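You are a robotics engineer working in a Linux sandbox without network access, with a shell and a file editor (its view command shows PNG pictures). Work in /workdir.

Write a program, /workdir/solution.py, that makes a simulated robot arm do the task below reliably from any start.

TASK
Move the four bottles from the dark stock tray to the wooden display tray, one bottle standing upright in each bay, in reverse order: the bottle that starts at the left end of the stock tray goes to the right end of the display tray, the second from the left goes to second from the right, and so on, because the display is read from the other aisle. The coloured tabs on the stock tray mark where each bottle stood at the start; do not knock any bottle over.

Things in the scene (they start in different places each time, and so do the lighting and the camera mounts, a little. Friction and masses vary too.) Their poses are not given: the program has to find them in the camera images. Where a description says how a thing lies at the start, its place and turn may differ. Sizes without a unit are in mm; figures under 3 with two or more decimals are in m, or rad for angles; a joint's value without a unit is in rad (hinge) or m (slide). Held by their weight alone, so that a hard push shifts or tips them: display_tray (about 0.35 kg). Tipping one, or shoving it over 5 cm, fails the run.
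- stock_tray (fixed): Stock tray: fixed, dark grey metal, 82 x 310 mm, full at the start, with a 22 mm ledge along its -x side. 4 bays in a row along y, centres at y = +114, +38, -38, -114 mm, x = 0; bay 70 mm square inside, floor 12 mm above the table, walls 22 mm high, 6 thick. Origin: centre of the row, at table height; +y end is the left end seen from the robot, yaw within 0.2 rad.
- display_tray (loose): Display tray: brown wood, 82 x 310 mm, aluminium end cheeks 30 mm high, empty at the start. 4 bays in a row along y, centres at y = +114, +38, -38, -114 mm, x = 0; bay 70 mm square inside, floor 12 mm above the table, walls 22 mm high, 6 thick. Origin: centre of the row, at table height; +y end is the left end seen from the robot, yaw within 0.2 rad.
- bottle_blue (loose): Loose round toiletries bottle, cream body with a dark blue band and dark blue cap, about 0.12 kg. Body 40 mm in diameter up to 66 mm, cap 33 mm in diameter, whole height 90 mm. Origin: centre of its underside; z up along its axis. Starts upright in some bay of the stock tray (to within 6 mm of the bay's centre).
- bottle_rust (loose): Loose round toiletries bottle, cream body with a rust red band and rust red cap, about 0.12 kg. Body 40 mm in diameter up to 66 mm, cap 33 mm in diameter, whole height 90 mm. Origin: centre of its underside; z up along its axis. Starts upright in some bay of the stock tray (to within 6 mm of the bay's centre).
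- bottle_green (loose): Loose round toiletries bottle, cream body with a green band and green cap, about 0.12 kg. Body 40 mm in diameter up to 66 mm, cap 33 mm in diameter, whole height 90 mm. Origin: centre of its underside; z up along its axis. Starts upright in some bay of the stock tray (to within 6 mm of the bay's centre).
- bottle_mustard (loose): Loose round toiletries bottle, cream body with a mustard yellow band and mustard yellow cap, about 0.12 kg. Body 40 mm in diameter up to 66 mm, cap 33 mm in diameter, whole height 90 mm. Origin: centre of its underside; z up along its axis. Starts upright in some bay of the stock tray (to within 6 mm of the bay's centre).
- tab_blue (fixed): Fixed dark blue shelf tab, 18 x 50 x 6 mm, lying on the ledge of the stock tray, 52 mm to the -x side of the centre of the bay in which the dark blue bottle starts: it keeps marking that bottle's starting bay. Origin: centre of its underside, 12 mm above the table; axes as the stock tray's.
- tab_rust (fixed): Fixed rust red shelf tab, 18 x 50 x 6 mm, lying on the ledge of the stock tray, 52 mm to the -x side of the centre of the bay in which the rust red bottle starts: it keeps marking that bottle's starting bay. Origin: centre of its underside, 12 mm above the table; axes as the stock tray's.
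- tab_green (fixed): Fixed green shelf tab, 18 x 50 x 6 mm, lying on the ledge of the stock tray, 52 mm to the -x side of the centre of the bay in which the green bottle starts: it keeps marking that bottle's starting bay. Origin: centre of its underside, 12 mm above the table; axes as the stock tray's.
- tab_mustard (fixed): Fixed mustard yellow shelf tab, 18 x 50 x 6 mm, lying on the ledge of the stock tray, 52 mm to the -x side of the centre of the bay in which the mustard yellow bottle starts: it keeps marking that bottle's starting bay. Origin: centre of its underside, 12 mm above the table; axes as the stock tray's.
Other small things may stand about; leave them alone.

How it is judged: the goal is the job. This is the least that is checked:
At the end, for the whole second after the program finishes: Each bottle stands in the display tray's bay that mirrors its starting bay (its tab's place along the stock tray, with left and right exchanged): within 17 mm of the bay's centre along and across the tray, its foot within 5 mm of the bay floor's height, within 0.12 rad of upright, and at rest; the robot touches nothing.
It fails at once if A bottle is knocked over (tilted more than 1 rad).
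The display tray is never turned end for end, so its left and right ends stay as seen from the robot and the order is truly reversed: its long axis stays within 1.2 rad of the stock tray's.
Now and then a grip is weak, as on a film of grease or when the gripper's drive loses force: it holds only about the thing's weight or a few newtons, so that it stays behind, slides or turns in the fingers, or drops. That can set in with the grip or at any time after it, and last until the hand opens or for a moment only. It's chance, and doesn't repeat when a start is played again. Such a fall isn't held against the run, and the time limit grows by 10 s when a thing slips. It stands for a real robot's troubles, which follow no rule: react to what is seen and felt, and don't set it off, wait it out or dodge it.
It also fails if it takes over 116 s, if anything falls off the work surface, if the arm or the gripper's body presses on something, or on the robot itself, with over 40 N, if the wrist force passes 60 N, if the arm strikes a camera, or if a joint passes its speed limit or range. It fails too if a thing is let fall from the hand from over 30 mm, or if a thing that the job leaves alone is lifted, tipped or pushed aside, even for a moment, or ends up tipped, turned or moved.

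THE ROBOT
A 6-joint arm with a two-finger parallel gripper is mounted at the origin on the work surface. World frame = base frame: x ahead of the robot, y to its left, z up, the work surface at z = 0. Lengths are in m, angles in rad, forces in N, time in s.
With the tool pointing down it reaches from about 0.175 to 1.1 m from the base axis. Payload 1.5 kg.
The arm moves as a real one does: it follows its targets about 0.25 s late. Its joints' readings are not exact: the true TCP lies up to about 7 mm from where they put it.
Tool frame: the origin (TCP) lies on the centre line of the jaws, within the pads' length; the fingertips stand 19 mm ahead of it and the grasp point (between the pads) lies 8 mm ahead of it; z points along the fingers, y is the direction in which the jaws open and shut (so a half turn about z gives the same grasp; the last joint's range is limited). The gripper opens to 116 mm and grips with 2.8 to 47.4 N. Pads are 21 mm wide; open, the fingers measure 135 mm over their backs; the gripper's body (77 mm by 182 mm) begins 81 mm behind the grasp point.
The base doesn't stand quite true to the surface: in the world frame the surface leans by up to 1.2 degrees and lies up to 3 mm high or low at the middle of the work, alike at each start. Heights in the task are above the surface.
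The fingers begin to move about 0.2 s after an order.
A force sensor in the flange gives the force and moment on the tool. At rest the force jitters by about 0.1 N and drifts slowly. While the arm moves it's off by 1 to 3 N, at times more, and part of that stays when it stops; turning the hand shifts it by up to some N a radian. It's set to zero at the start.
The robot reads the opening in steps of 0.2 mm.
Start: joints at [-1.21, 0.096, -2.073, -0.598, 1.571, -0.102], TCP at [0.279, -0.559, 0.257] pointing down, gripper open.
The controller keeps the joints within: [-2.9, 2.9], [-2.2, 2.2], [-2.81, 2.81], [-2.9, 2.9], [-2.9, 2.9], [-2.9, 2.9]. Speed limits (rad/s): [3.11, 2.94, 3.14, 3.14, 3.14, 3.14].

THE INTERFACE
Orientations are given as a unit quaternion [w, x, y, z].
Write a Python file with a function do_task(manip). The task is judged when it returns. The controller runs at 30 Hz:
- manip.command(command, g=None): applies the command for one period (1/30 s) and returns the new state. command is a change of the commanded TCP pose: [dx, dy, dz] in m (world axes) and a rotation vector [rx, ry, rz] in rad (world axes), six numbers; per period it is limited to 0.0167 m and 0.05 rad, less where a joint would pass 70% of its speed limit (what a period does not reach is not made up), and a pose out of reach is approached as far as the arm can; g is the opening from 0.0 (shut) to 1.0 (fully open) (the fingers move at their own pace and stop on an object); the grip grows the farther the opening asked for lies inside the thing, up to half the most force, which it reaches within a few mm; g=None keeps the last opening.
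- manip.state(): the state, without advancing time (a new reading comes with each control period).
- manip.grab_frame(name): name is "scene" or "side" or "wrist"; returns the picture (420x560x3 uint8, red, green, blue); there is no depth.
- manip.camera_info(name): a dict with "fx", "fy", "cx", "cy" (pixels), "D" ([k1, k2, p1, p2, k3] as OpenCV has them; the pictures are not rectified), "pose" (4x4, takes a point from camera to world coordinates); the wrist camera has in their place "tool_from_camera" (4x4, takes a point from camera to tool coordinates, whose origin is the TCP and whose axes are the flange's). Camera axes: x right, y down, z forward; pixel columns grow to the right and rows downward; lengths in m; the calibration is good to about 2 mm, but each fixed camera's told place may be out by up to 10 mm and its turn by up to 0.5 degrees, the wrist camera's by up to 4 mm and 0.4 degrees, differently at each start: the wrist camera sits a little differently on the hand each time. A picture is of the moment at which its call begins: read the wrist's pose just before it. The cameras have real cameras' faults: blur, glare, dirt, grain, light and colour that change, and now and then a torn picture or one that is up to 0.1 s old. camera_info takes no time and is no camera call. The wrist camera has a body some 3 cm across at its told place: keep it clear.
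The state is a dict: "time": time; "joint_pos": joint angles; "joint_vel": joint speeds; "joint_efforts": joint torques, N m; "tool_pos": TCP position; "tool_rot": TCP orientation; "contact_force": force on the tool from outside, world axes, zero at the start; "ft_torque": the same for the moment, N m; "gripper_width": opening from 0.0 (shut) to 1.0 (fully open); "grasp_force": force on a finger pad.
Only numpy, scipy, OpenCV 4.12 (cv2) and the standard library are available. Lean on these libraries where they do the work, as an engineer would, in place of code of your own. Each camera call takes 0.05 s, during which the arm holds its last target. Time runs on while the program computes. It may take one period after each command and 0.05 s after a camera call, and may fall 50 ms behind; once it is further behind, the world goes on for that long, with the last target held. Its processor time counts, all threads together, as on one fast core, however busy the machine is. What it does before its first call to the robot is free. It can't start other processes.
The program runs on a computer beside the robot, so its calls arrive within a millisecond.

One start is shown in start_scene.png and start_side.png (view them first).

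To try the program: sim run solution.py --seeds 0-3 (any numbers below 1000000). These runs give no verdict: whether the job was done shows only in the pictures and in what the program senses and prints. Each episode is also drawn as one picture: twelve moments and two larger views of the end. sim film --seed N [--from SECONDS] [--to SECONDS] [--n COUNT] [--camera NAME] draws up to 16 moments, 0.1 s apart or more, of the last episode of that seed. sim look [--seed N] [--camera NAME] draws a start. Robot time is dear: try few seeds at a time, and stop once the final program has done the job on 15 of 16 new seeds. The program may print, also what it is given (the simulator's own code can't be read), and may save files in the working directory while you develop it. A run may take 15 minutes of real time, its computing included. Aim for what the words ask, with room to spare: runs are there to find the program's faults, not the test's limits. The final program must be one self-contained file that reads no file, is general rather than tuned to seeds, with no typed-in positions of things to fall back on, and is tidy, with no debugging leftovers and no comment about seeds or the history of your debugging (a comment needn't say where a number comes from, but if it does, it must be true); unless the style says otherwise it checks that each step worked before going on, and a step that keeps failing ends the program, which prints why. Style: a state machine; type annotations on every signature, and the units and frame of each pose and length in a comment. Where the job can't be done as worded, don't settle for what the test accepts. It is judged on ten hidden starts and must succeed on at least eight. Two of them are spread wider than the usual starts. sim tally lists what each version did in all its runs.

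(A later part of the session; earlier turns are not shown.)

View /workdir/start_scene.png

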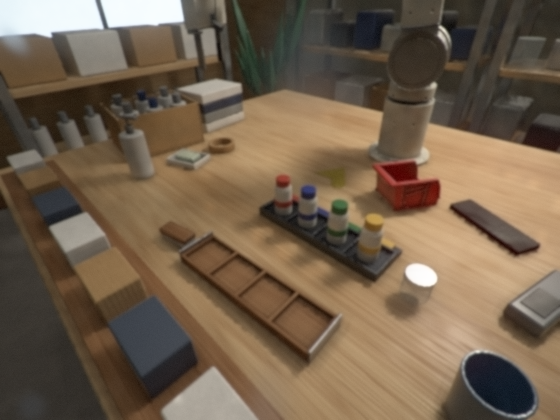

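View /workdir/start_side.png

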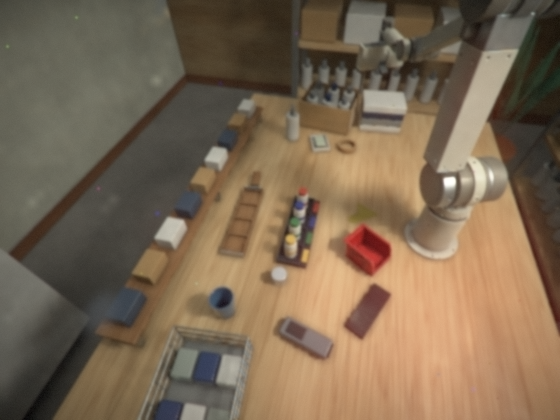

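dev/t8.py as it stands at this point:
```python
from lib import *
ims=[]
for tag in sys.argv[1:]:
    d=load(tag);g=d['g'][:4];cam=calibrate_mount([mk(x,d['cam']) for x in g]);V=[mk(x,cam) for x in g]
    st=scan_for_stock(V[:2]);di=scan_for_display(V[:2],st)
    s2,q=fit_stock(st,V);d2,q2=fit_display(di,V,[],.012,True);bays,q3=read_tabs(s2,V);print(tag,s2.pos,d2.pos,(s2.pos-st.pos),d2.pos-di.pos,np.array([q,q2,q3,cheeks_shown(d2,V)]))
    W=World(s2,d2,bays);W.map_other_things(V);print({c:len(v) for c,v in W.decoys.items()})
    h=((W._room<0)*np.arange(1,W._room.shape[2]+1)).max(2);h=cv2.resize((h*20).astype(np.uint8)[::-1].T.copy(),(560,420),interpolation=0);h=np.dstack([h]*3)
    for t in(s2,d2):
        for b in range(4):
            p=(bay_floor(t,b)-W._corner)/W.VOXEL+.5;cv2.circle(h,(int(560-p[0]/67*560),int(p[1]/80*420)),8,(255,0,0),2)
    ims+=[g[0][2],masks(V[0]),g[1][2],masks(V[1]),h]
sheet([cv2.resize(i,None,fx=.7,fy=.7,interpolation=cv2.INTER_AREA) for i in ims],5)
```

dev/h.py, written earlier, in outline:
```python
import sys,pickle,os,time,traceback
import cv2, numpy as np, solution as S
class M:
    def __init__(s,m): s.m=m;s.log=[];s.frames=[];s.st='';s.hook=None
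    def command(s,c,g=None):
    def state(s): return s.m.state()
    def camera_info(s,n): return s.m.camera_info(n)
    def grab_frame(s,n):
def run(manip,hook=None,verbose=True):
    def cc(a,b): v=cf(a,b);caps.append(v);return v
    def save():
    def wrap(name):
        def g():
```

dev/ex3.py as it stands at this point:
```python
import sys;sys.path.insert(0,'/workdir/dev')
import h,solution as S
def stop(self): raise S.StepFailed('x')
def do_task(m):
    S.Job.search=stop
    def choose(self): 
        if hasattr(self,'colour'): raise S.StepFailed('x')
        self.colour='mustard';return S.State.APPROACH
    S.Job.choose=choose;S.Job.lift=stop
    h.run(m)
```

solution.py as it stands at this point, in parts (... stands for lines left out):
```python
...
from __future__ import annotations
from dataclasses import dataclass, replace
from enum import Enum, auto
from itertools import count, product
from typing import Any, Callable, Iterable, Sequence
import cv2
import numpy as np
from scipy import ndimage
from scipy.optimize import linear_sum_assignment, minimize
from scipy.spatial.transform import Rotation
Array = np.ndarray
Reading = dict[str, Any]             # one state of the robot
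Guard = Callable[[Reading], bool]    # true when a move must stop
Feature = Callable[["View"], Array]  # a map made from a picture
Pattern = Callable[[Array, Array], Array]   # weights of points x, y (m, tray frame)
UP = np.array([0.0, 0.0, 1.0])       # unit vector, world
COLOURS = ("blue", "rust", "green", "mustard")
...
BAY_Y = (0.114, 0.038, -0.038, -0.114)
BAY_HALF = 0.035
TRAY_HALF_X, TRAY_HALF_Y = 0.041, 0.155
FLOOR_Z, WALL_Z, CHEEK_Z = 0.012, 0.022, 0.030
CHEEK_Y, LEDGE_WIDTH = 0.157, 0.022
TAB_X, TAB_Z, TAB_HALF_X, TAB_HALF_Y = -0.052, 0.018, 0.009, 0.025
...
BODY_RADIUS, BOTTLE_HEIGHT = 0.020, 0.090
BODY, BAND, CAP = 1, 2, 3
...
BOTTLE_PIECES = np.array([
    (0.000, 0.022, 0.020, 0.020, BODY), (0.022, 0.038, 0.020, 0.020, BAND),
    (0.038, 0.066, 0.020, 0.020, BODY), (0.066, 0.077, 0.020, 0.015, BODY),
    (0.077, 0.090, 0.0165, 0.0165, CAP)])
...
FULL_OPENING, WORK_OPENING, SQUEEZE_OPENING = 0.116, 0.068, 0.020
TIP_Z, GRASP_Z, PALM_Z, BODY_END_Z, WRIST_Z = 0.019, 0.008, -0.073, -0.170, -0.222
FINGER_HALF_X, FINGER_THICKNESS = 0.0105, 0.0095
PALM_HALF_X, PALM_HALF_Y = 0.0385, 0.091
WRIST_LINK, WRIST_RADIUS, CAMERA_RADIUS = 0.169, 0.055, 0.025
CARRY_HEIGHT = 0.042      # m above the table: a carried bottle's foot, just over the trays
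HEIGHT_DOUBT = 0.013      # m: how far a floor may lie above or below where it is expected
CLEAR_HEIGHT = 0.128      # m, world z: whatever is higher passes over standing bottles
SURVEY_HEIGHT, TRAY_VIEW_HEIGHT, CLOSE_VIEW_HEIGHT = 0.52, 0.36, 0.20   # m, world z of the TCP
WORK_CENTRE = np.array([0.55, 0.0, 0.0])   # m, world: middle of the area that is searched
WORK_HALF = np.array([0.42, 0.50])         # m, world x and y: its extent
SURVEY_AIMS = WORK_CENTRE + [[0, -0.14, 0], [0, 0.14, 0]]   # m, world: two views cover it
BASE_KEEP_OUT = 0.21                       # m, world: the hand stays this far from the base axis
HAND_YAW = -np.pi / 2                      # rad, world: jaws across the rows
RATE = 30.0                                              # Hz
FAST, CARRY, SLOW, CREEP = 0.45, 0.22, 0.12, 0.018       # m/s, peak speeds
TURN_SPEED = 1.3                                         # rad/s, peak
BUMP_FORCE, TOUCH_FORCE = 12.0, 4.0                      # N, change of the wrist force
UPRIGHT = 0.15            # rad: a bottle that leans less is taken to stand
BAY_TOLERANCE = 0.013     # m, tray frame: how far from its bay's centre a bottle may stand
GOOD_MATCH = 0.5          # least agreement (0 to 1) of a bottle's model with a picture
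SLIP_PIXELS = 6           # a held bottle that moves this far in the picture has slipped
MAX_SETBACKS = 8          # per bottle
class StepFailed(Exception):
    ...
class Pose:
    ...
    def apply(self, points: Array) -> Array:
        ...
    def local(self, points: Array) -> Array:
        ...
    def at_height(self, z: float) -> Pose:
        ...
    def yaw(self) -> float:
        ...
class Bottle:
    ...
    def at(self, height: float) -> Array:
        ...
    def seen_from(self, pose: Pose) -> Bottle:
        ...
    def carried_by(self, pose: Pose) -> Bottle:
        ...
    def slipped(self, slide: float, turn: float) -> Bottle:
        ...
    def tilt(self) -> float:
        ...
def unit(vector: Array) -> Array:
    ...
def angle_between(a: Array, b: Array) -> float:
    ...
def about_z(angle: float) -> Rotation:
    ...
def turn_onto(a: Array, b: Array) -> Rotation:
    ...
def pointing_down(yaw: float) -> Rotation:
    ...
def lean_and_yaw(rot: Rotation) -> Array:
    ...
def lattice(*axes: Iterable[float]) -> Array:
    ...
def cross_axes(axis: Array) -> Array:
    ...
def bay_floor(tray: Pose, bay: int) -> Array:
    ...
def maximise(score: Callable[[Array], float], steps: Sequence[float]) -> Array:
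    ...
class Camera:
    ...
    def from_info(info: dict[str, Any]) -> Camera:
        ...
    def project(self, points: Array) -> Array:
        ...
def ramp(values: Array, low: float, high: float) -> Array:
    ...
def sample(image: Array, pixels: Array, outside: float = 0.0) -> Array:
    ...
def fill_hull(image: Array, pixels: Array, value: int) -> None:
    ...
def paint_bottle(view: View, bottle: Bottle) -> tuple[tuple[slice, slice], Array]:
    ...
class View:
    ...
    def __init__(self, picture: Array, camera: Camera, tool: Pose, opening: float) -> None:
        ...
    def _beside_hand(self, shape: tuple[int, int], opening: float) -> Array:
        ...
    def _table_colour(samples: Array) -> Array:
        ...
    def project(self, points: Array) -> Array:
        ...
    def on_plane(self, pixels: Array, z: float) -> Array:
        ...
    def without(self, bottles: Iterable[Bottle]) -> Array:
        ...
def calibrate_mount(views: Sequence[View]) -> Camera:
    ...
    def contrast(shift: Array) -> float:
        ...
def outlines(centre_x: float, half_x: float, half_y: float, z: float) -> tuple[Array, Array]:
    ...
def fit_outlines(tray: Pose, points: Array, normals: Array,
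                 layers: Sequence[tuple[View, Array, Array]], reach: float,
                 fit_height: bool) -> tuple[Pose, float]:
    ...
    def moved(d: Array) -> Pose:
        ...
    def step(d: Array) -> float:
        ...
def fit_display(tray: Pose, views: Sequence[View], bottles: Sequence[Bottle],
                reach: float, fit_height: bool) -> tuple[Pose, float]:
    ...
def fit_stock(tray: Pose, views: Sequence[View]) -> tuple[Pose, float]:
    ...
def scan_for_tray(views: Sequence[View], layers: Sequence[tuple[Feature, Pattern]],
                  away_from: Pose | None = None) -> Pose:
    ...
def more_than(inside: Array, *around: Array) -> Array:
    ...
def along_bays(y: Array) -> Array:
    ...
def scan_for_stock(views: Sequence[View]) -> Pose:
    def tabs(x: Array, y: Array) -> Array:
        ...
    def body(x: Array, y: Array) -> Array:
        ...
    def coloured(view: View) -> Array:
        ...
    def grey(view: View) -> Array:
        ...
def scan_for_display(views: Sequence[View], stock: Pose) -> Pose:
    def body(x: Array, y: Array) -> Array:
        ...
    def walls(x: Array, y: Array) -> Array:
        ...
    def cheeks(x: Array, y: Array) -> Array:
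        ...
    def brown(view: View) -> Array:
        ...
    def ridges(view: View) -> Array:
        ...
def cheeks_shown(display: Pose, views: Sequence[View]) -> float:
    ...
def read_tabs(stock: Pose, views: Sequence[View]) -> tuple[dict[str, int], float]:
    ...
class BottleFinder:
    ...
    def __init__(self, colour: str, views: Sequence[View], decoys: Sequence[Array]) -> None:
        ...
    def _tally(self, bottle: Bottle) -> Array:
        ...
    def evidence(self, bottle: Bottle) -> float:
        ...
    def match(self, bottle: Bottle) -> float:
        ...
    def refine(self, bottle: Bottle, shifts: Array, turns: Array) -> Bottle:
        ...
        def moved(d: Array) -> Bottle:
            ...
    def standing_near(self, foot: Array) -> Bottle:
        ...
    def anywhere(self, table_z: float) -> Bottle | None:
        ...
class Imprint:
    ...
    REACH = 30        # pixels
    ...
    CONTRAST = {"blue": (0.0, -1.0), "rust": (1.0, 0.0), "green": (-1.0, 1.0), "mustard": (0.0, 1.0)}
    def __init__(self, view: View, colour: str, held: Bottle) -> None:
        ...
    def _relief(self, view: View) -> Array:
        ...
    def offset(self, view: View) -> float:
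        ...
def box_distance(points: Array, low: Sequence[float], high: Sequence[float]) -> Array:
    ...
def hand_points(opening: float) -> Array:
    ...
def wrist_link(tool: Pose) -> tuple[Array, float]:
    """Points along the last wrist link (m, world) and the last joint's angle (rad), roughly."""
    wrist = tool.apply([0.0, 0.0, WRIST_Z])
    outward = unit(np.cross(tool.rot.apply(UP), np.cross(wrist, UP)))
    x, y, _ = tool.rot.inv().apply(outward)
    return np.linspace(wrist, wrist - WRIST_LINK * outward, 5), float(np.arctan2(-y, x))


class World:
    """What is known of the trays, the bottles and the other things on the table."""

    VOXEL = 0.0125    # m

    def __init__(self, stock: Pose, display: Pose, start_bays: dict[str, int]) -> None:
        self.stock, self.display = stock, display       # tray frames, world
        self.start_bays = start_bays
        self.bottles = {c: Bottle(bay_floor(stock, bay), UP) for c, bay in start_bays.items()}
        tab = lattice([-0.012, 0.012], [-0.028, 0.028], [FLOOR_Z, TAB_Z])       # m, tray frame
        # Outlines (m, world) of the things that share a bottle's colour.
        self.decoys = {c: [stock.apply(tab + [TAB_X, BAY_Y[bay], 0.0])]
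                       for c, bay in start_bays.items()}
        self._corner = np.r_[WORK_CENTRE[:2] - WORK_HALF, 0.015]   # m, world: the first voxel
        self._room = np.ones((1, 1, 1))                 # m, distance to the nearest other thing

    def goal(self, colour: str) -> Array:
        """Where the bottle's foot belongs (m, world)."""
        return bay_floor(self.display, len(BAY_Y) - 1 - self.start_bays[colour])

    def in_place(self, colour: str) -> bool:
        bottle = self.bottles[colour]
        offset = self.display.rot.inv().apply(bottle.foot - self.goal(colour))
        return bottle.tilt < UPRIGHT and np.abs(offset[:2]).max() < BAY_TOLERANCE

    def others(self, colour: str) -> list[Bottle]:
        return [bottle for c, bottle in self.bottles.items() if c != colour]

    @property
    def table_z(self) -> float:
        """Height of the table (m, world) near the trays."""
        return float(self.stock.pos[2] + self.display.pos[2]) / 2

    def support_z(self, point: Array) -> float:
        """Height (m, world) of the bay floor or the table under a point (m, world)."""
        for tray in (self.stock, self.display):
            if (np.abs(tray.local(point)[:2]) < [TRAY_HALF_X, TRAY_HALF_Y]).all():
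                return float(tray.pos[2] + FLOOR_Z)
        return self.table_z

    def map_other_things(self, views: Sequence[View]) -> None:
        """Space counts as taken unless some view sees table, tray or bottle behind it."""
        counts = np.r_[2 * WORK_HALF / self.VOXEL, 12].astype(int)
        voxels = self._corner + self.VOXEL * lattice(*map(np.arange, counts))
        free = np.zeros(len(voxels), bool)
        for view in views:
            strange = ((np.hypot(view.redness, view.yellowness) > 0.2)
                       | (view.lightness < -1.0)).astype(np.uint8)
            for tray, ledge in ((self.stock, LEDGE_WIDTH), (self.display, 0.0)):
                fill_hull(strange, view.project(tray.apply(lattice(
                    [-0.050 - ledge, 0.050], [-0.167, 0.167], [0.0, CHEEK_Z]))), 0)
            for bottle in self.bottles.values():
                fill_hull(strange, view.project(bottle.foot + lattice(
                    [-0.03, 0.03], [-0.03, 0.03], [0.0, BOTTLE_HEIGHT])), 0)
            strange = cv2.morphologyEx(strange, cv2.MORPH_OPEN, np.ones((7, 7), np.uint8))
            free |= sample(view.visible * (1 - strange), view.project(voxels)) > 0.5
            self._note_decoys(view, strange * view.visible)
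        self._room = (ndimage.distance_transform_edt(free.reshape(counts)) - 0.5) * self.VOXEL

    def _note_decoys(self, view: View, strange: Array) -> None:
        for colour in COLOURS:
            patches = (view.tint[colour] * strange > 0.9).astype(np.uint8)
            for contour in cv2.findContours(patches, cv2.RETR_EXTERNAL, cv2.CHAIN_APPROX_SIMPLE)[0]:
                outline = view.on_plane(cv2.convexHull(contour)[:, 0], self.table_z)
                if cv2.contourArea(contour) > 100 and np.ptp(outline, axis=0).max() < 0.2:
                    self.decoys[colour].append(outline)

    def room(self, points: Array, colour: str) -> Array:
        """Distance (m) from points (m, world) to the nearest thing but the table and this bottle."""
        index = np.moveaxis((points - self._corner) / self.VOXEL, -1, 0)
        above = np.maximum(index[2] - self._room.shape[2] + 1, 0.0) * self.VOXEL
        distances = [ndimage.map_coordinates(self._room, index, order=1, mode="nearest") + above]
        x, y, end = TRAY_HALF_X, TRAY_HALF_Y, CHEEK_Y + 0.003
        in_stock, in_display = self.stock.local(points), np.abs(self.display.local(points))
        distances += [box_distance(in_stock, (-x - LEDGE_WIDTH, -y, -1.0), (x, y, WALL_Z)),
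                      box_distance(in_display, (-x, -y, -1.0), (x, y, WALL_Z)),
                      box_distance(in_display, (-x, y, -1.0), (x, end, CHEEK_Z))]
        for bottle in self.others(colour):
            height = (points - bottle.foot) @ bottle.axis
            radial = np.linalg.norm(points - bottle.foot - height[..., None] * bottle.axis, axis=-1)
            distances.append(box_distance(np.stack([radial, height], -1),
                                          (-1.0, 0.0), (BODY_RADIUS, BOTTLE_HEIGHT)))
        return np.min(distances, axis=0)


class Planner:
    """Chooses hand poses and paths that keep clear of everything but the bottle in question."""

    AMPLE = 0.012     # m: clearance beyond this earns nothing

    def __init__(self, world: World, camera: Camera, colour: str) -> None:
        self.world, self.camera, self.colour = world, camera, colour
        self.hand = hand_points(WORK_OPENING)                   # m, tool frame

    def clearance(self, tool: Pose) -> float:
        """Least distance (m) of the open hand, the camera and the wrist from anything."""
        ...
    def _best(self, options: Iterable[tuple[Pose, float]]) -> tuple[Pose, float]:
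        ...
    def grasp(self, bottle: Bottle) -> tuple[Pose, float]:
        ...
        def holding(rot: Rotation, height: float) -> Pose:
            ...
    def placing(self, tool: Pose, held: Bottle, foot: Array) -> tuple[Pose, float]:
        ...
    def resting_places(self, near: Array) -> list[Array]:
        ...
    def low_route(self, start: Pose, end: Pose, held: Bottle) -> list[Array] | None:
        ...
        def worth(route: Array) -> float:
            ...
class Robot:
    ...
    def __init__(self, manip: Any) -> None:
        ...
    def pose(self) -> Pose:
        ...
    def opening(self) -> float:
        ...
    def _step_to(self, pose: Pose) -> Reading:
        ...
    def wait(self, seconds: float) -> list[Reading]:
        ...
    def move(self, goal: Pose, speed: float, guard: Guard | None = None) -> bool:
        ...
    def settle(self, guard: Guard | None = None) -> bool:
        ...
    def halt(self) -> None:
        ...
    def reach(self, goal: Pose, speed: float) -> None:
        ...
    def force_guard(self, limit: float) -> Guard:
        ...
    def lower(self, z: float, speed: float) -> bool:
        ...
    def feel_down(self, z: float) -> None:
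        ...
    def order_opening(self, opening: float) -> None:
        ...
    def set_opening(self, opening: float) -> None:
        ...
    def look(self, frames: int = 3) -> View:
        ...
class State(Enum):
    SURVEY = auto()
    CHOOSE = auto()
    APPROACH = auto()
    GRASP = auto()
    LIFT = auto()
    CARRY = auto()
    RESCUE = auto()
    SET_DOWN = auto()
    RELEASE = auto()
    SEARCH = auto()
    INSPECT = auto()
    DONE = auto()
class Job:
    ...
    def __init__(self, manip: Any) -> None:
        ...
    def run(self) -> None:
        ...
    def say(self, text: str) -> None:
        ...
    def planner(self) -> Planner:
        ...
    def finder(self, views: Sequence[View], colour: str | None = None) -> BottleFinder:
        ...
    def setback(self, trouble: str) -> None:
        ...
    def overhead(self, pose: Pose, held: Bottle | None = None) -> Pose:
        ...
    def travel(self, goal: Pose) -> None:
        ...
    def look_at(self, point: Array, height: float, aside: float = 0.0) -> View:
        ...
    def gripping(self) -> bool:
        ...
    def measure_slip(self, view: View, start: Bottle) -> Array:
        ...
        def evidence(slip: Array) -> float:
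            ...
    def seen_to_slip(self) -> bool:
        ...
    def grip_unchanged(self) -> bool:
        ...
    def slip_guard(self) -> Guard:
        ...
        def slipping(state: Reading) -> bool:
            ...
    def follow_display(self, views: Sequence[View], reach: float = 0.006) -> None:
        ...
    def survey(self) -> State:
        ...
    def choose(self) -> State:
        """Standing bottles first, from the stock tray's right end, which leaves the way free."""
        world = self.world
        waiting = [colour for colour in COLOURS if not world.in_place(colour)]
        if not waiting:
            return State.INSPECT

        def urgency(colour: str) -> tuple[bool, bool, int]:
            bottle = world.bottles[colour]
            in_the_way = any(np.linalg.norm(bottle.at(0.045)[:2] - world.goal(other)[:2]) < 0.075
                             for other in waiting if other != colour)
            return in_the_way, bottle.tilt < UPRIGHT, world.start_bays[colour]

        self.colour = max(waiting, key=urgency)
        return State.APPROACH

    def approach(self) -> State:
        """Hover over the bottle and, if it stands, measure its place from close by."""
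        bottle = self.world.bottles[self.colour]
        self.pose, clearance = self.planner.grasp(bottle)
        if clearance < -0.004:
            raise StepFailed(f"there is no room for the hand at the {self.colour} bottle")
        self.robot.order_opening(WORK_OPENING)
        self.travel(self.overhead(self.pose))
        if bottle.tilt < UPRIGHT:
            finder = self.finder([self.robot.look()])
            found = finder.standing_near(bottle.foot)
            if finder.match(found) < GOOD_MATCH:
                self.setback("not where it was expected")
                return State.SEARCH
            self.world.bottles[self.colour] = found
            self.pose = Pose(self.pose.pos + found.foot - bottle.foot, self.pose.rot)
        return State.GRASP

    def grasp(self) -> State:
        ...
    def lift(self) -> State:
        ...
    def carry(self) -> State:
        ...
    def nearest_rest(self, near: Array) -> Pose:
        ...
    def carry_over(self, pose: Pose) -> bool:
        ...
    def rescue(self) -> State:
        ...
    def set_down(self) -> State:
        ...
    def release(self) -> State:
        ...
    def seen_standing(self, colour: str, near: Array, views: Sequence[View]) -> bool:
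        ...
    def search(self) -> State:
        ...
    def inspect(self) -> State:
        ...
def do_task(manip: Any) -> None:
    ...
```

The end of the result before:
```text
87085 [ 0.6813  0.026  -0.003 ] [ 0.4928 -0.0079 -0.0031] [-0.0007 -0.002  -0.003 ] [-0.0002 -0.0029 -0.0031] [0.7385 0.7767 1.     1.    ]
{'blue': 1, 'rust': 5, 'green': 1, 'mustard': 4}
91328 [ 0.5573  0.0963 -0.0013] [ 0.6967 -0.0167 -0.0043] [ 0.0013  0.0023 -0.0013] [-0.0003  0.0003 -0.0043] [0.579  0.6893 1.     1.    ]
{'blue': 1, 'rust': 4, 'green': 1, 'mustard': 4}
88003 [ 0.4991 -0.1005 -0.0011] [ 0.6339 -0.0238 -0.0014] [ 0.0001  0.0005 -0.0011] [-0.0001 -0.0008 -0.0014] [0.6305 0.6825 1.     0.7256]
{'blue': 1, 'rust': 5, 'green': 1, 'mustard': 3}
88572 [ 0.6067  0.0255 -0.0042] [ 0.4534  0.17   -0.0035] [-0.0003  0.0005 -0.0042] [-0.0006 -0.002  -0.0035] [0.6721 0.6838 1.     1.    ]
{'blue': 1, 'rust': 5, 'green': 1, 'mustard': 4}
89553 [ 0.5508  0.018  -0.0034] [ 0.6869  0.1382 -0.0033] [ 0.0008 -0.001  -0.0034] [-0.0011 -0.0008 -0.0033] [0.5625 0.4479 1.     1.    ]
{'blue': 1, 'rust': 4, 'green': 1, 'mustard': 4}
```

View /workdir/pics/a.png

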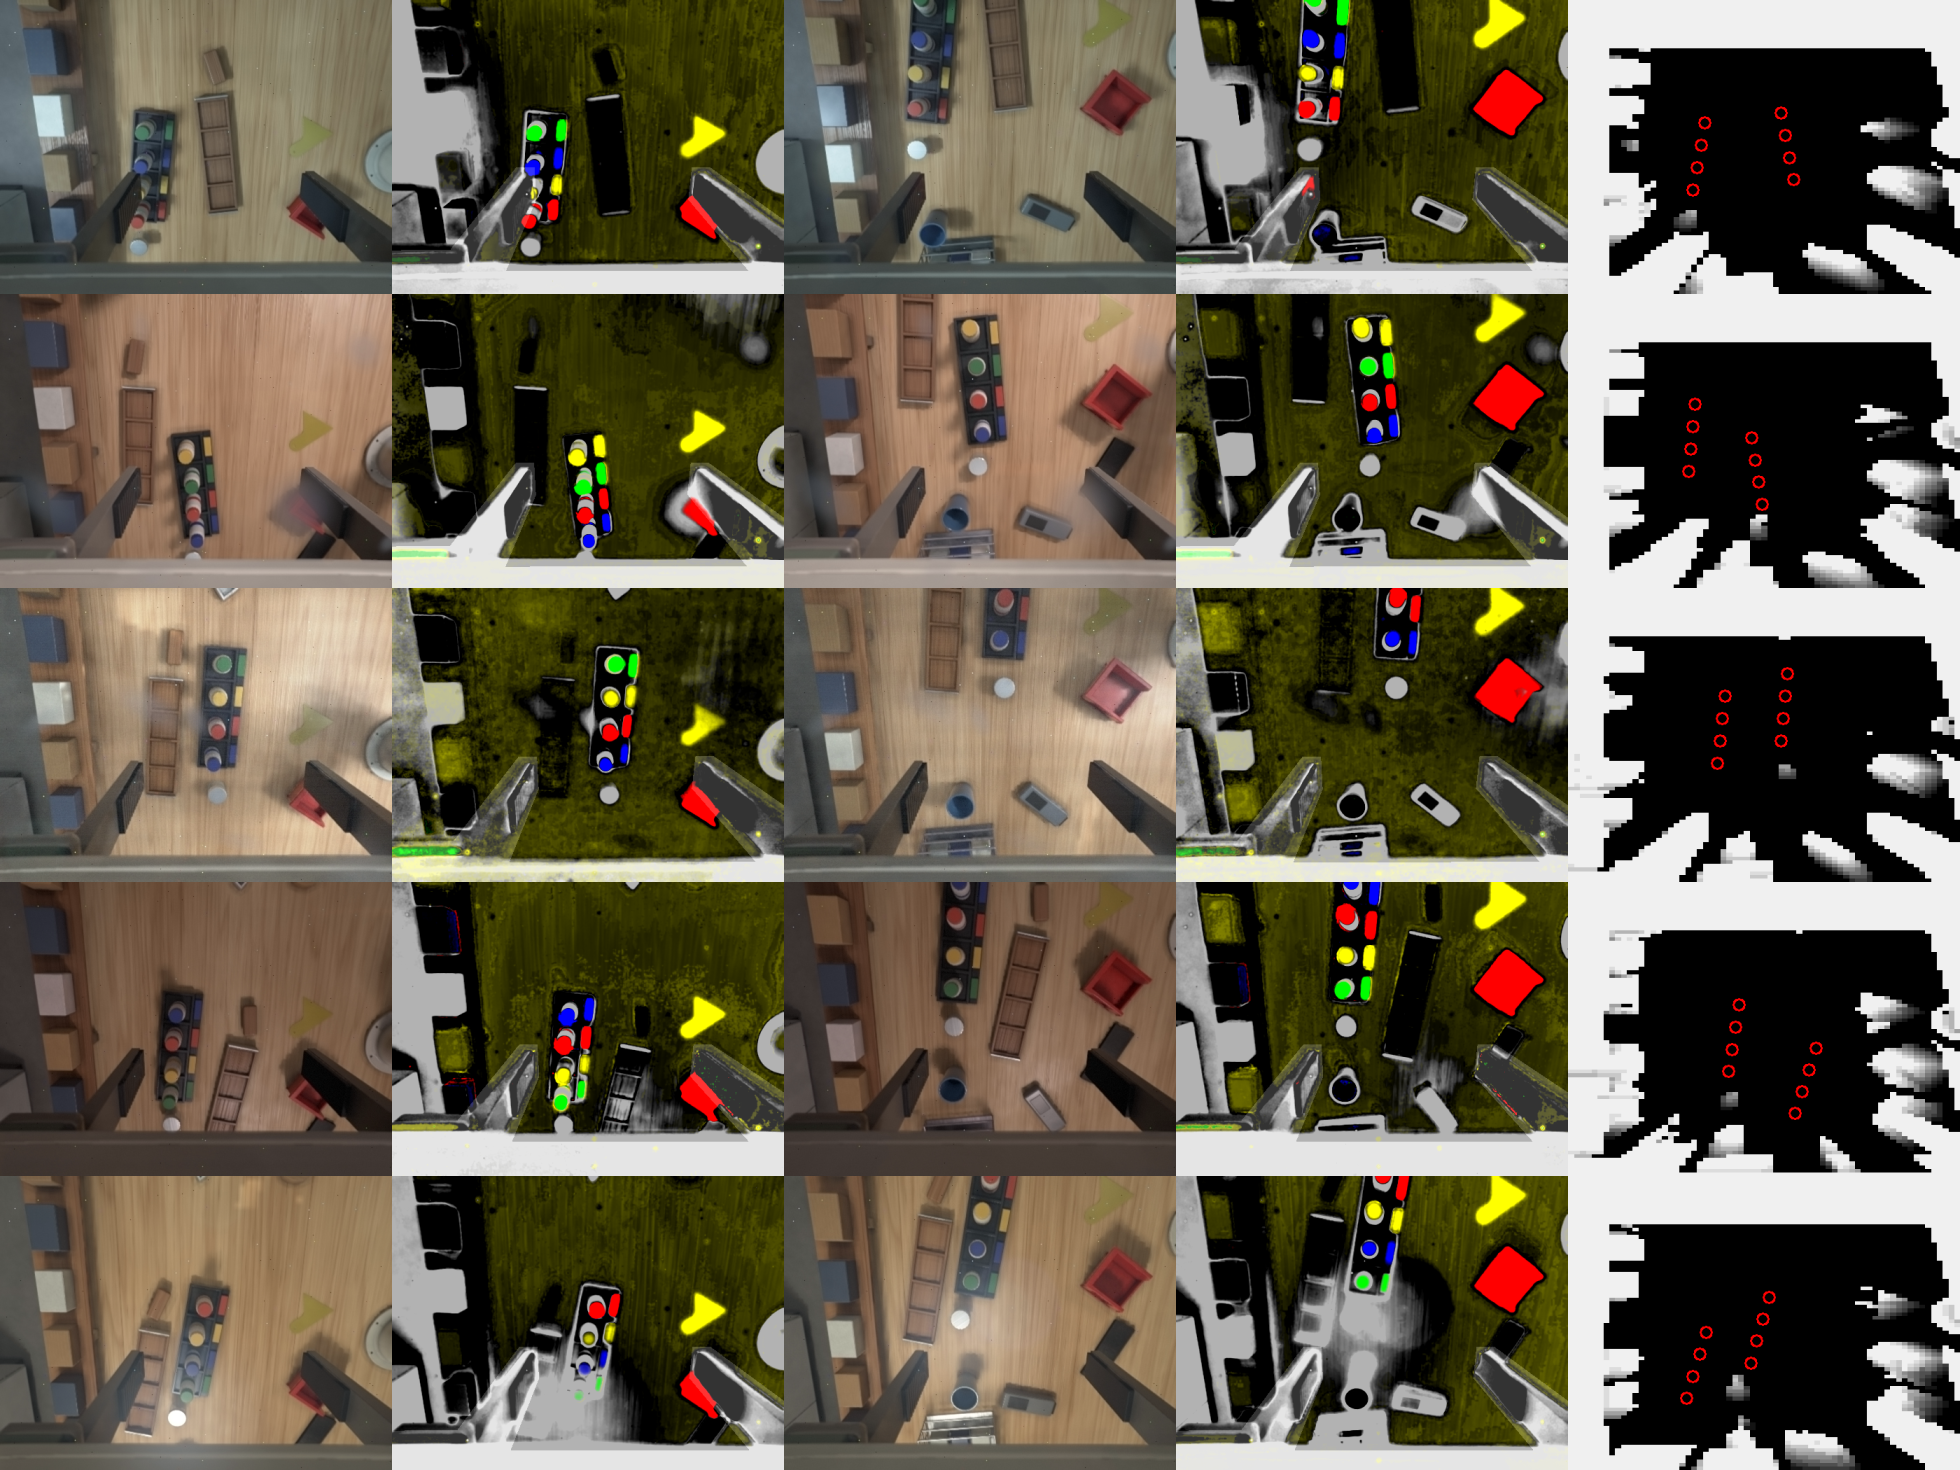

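```bash
cd /workdir; python3 - <<'E'
exec(open('dev/ed.py').read())
rep('''            strange = ((np.hypot(view.redness, view.yellowness) > 0.2)
                       | (view.lightness < -1.0)).astype(np.uint8)
''','''            brown = (view.redness - view.yellowness > 0.08) & (view.lightness < -0.12)
            strange = (brown | (np.hypot(view.redness, view.yellowness) > 0.2)).astype(np.uint8)
''')
rep('''        self._room = (ndimage.distance_transform_edt(free.reshape(counts)) - 0.5) * self.VOXEL
''','''        free = free.reshape(counts)
        depth = ndimage.distance_transform_edt(free) - ndimage.distance_transform_edt(~free)
        self._room = (depth - 0.5 * np.sign(depth)) * self.VOXEL
''')
rep('''        if clearance < -0.004:
''','''        if clearance < (-0.015 if bottle.tilt < UPRIGHT else Planner.LEAST):
''')
rep('''earns nothing
''','''earns nothing
    LEAST = -0.005    # m: the overlap that the models' own margins can account for
''')
rep('''        """Standing bottles first, from the stock tray's right end, which leaves the way free."""''','''        """Go from the stock tray's right end, which leaves the way free.

        A bottle that blocks another's bay goes first, and so does a fallen one, unless the
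        hand has no room there yet.
        """''')
rep('''tuple[bool, bool, int]:''','''tuple[bool, bool, bool, int]:''')
rep('''            return in_the_way, bottle.tilt < UPRIGHT, world.start_bays[colour]''','''            fallen = bottle.tilt > UPRIGHT
            planner = Planner(world, self.robot.camera, colour)
            within_reach = not fallen or planner.grasp(bottle)[1] > Planner.LEAST
            return within_reach, in_the_way, fallen, world.start_bays[colour]''')
save()
E
python3 dev/t8.py 87085 91328 88003 88572 89553 >/dev/null
cat > dev/drop.py <<'E'
import sys;sys.path.insert(0,'/workdir/dev')
import h,numpy as np,solution as S
def do_task(manip):
    rng=np.random.default_rng(int(abs(manip.camera_info('scene')['pose'][1,3])*1e6))
    which=rng.integers(0,4);delay=rng.uniform(.6,2.2);st=dict(n=-1,last='',t=None,phase=0)
    def hook(m,g):
        t=m.state()['time']
        if m.st=='carry' and st['last']!='carry':
            st['n']+=1
            if st['n']==which: st['t']=t+delay
        st['last']=m.st
        if st['t'] and st['phase']==0 and t>st['t'] and m.st=='carry': st['phase']=1;st['t']=t;print(f'   INJECT {t:.1f}');return 0.043/0.116
        if st['phase']==1 and t>st['t']+.2: st['phase']=2;return 0.02/0.116
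        return g
    h.run(manip,hook)
E
sim run dev/drop.py --seeds 9-12 | grep -v "set_down->RELEASE\|release->CHOOSE\|lean .*-1.[4-7][0-9]* *\]\|grasp->LIFT held \[-0.000"
```

View /workdir/pics/a.png

```text
seed 9: ran (63.39 s, 1.82 s of it while the program computed)
  peaks (forces smoothed over 0.04 s; joint_speed as a share of its limit): {'wrist_N': 46.9, 'joint_speed': 0.37}
  printed:
      7.9 s  stock, left to right: blue, green, mustard, rust
       [0.0-7.9] survey->CHOOSE stock [ 0.6494  0.0782 -0.0038] 0.098 disp [ 0.4569 -0.0449 -0.002 ] 0.157 mount [ 0.0006 -0.0027  0.0022]
     19.8 s  rust: in its bay
       INJECT 25.4
       [24.6-26.3] carry->RESCUE px [0, 0, 0, 0, inf, inf] f 23.7
     26.4 s  mustard: it has slipped in the fingers
       [26.3-29.0] rescue->SET_DOWN held [-0.0005  0.      0.049 ] seen [-0.0005  0.      0.049 ] [ 0.0016  0.     -1.    ] w 0.0323 f 23.7
     31.1 s  mustard: something is under its foot
       [29.0-31.9] set_down->CARRY dz 0.0445 [-0.0008  0.0014  0.     -2.6198]
       [31.9-34.3] carry->SET_DOWN px [0, 0, 0, 0, 4, 4, 2, 2, 1, 0, 1, 3, 2, 3, 4, 5, 4, 4, 4, 2, 2, 3, 3] f 23.7
     36.4 s  mustard: something is under its foot
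       [34.3-37.5] set_down->CARRY dz 0.0313 [-0.0012  0.001   0.     -2.2271]
       [37.5-37.9] carry->SET_DOWN px [4, 3, 3] f 23.7
     40.5 s  mustard: something is under its foot
       [37.9-41.9] set_down->CARRY dz 0.0311 [-0.0012  0.001   0.     -2.2271]
       [41.9-42.2] carry->SET_DOWN px [4, 3, 3] f 23.6
     44.8 s  mustard: something is under its foot
       [42.2-46.0] set_down->CARRY dz 0.0311 [-0.0012  0.001   0.     -2.2271]
       [46.0-46.4] carry->SET_DOWN px [4, 3, 3] f 23.6
     49.1 s  mustard: something is under its foot
       [46.4-49.8] set_down->CARRY dz 0.0313 [-0.0012  0.001   0.     -2.2271]
       [49.8-50.2] carry->SET_DOWN px [3, 3, 3] f 23.7
     52.4 s  mustard: something is under its foot
       [50.2-53.8] set_down->CARRY dz 0.0311 [-0.0012  0.001   0.     -2.2271]
       [53.8-54.2] carry->SET_DOWN px [4, 3, 3] f 23.6
     56.8 s  mustard: something is under its foot
       [54.2-58.6] set_down->CARRY dz 0.0310 [-0.0012  0.001   0.     -2.2271]
       [58.6-59.0] carry->SET_DOWN px [4, 3, 3] f 23.6
     61.9 s  mustard: something is under its foot
     61.9 s  Stopped in SET_DOWN: too many setbacks with the mustard bottle, last: something is under its foot.
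    end 61.9083 tag 88268
seed 10: ran (67.56 s, 1.38 s of it while the program computed)
  peaks (forces smoothed over 0.04 s; joint_speed as a share of its limit): {'wrist_N': 11.97, 'joint_speed': 0.46}
  printed:
      7.9 s  stock, left to right: mustard, rust, blue, green
       [0.0-7.9] survey->CHOOSE stock [ 0.5038 -0.0146 -0.0033] -0.143 disp [ 0.7035 -0.0896 -0.004 ] 0.133 mount [ 0.0029  0.0016 -0.0006]
     21.9 s  green: in its bay
       [23.9-26.3] grasp->LIFT held [-0.0011  0.      0.0489] seen [-0.0019  0.      0.0519] [ 0.0172  0.     -0.9999] w 0.0395 f 23.7
     35.3 s  blue: in its bay
     49.2 s  rust: the carry was interrupted
       [40.8-49.2] carry->LIFT px [0, 0, 0, 0, 0, 0, 0, 5, 5, 5, 6, 6, 6, 6, 5, 5, 5, 6, 6, 6, 5, 5, 5, 5, 5, 5, 5, 5, 5, 5, 5, 6, 7, 7, 5] f 23.7
       [49.2-49.9] lift->CARRY px [5] f 23.7
       INJECT 51.8
       [49.9-53.0] carry->RESCUE px [5, 5, 5, 5, 5, 5, 5, 5, 5] f 0.0
     53.2 s  rust: it has left the fingers
       [53.0-53.2] rescue->SEARCH held [-0.0005  0.      0.0489] seen [-0.0022  0.      0.0501] [ 0.0361  0.     -0.9993] w 0.0199 f 0.0
       saved 88060
     66.2 s  Stopped in SEARCH: the rust bottle is nowhere to be seen.
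    end 66.1583 tag 88060
seed 11: ran (77.82 s, 1.82 s of it while the program computed)
  peaks (forces smoothed over 0.04 s; joint_speed as a share of its limit): {'wrist_N': 15.13, 'joint_speed': 0.53}
  printed:
      7.6 s  stock, left to right: mustard, blue, green, rust
       [0.0-7.6] survey->CHOOSE stock [ 0.5455  0.0264 -0.0008] -0.191 disp [ 0.6948  0.121  -0.007 ] -0.157 mount [ 0.0037 -0.0024  0.0006]
     21.6 s  rust: in its bay
       INJECT 27.6
       [26.7-28.3] carry->RESCUE px [0, 0, 0, 0, inf, inf] f 23.7
     28.4 s  green: it has slipped in the fingers
       [28.3-30.4] rescue->SET_DOWN held [0.0021 0.     0.0977] seen [0.0014 0.     0.1031] [-0.0181  0.     -0.9998] w 0.0325 f 23.7
     35.0 s  green: it stands, but not yet in its bay
     45.8 s  green: in its bay
     56.4 s  blue: in its bay
       [60.2-61.1] lift->RESCUE px [10, 10] f 23.7
     61.3 s  mustard: it has slipped in the fingers
       [61.1-61.4] rescue->SET_DOWN held [0.     0.     0.0627] seen [-0.0014  0.      0.0683] [ 0.0159  0.     -0.9999] w 0.0395 f 23.7
     64.8 s  mustard: it stands, but not yet in its bay
     74.7 s  mustard: in its bay
     76.3 s  All four bottles stand in their bays.
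    end 76.2583 tag 87151
seed 12: ran (65.81 s, 1.52 s of it while the program computed)
  peaks (forces smoothed over 0.04 s; joint_speed as a share of its limit): {'wrist_N': 27.2, 'joint_speed': 0.37}
  printed:
      8.0 s  stock, left to right: blue, rust, green, mustard
       [0.0-8.0] survey->CHOOSE stock [ 0.5662 -0.1592  0.0029] -0.131 disp [0.4034 0.1303 0.0025] -0.168 mount [ 0.0031  0.0008 -0.0018]
     22.5 s  mustard: in its bay
     36.6 s  green: in its bay
       INJECT 43.6
     44.5 s  rust: the carry was interrupted
       [41.6-44.5] carry->LIFT px [0, 0, 0, 0, 0, 0, 0, 0, 0, 0, 6] f 23.6
       [44.5-45.4] lift->RESCUE px [inf, inf] f 23.6
     45.6 s  rust: it has slipped in the fingers
       [45.4-47.4] rescue->SET_DOWN held [0.0077 0.     0.0617] seen [0.0066 0.     0.0623] [-0.1098  0.     -0.994 ] w 0.0384 f 23.6
     51.2 s  rust: in its bay
     62.7 s  blue: in its bay
     64.3 s  All four bottles stand in their bays.
    end 64.3083 tag 88321
seed 9 drawn, picture: /workdir/pics/film_21_9.png
seed 10 drawn, picture: /workdir/pics/film_21_10.png
seed 11 drawn, picture: /workdir/pics/film_21_11.png
seed 12 drawn, picture: /workdir/pics/film_21_12.png
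4 run
```

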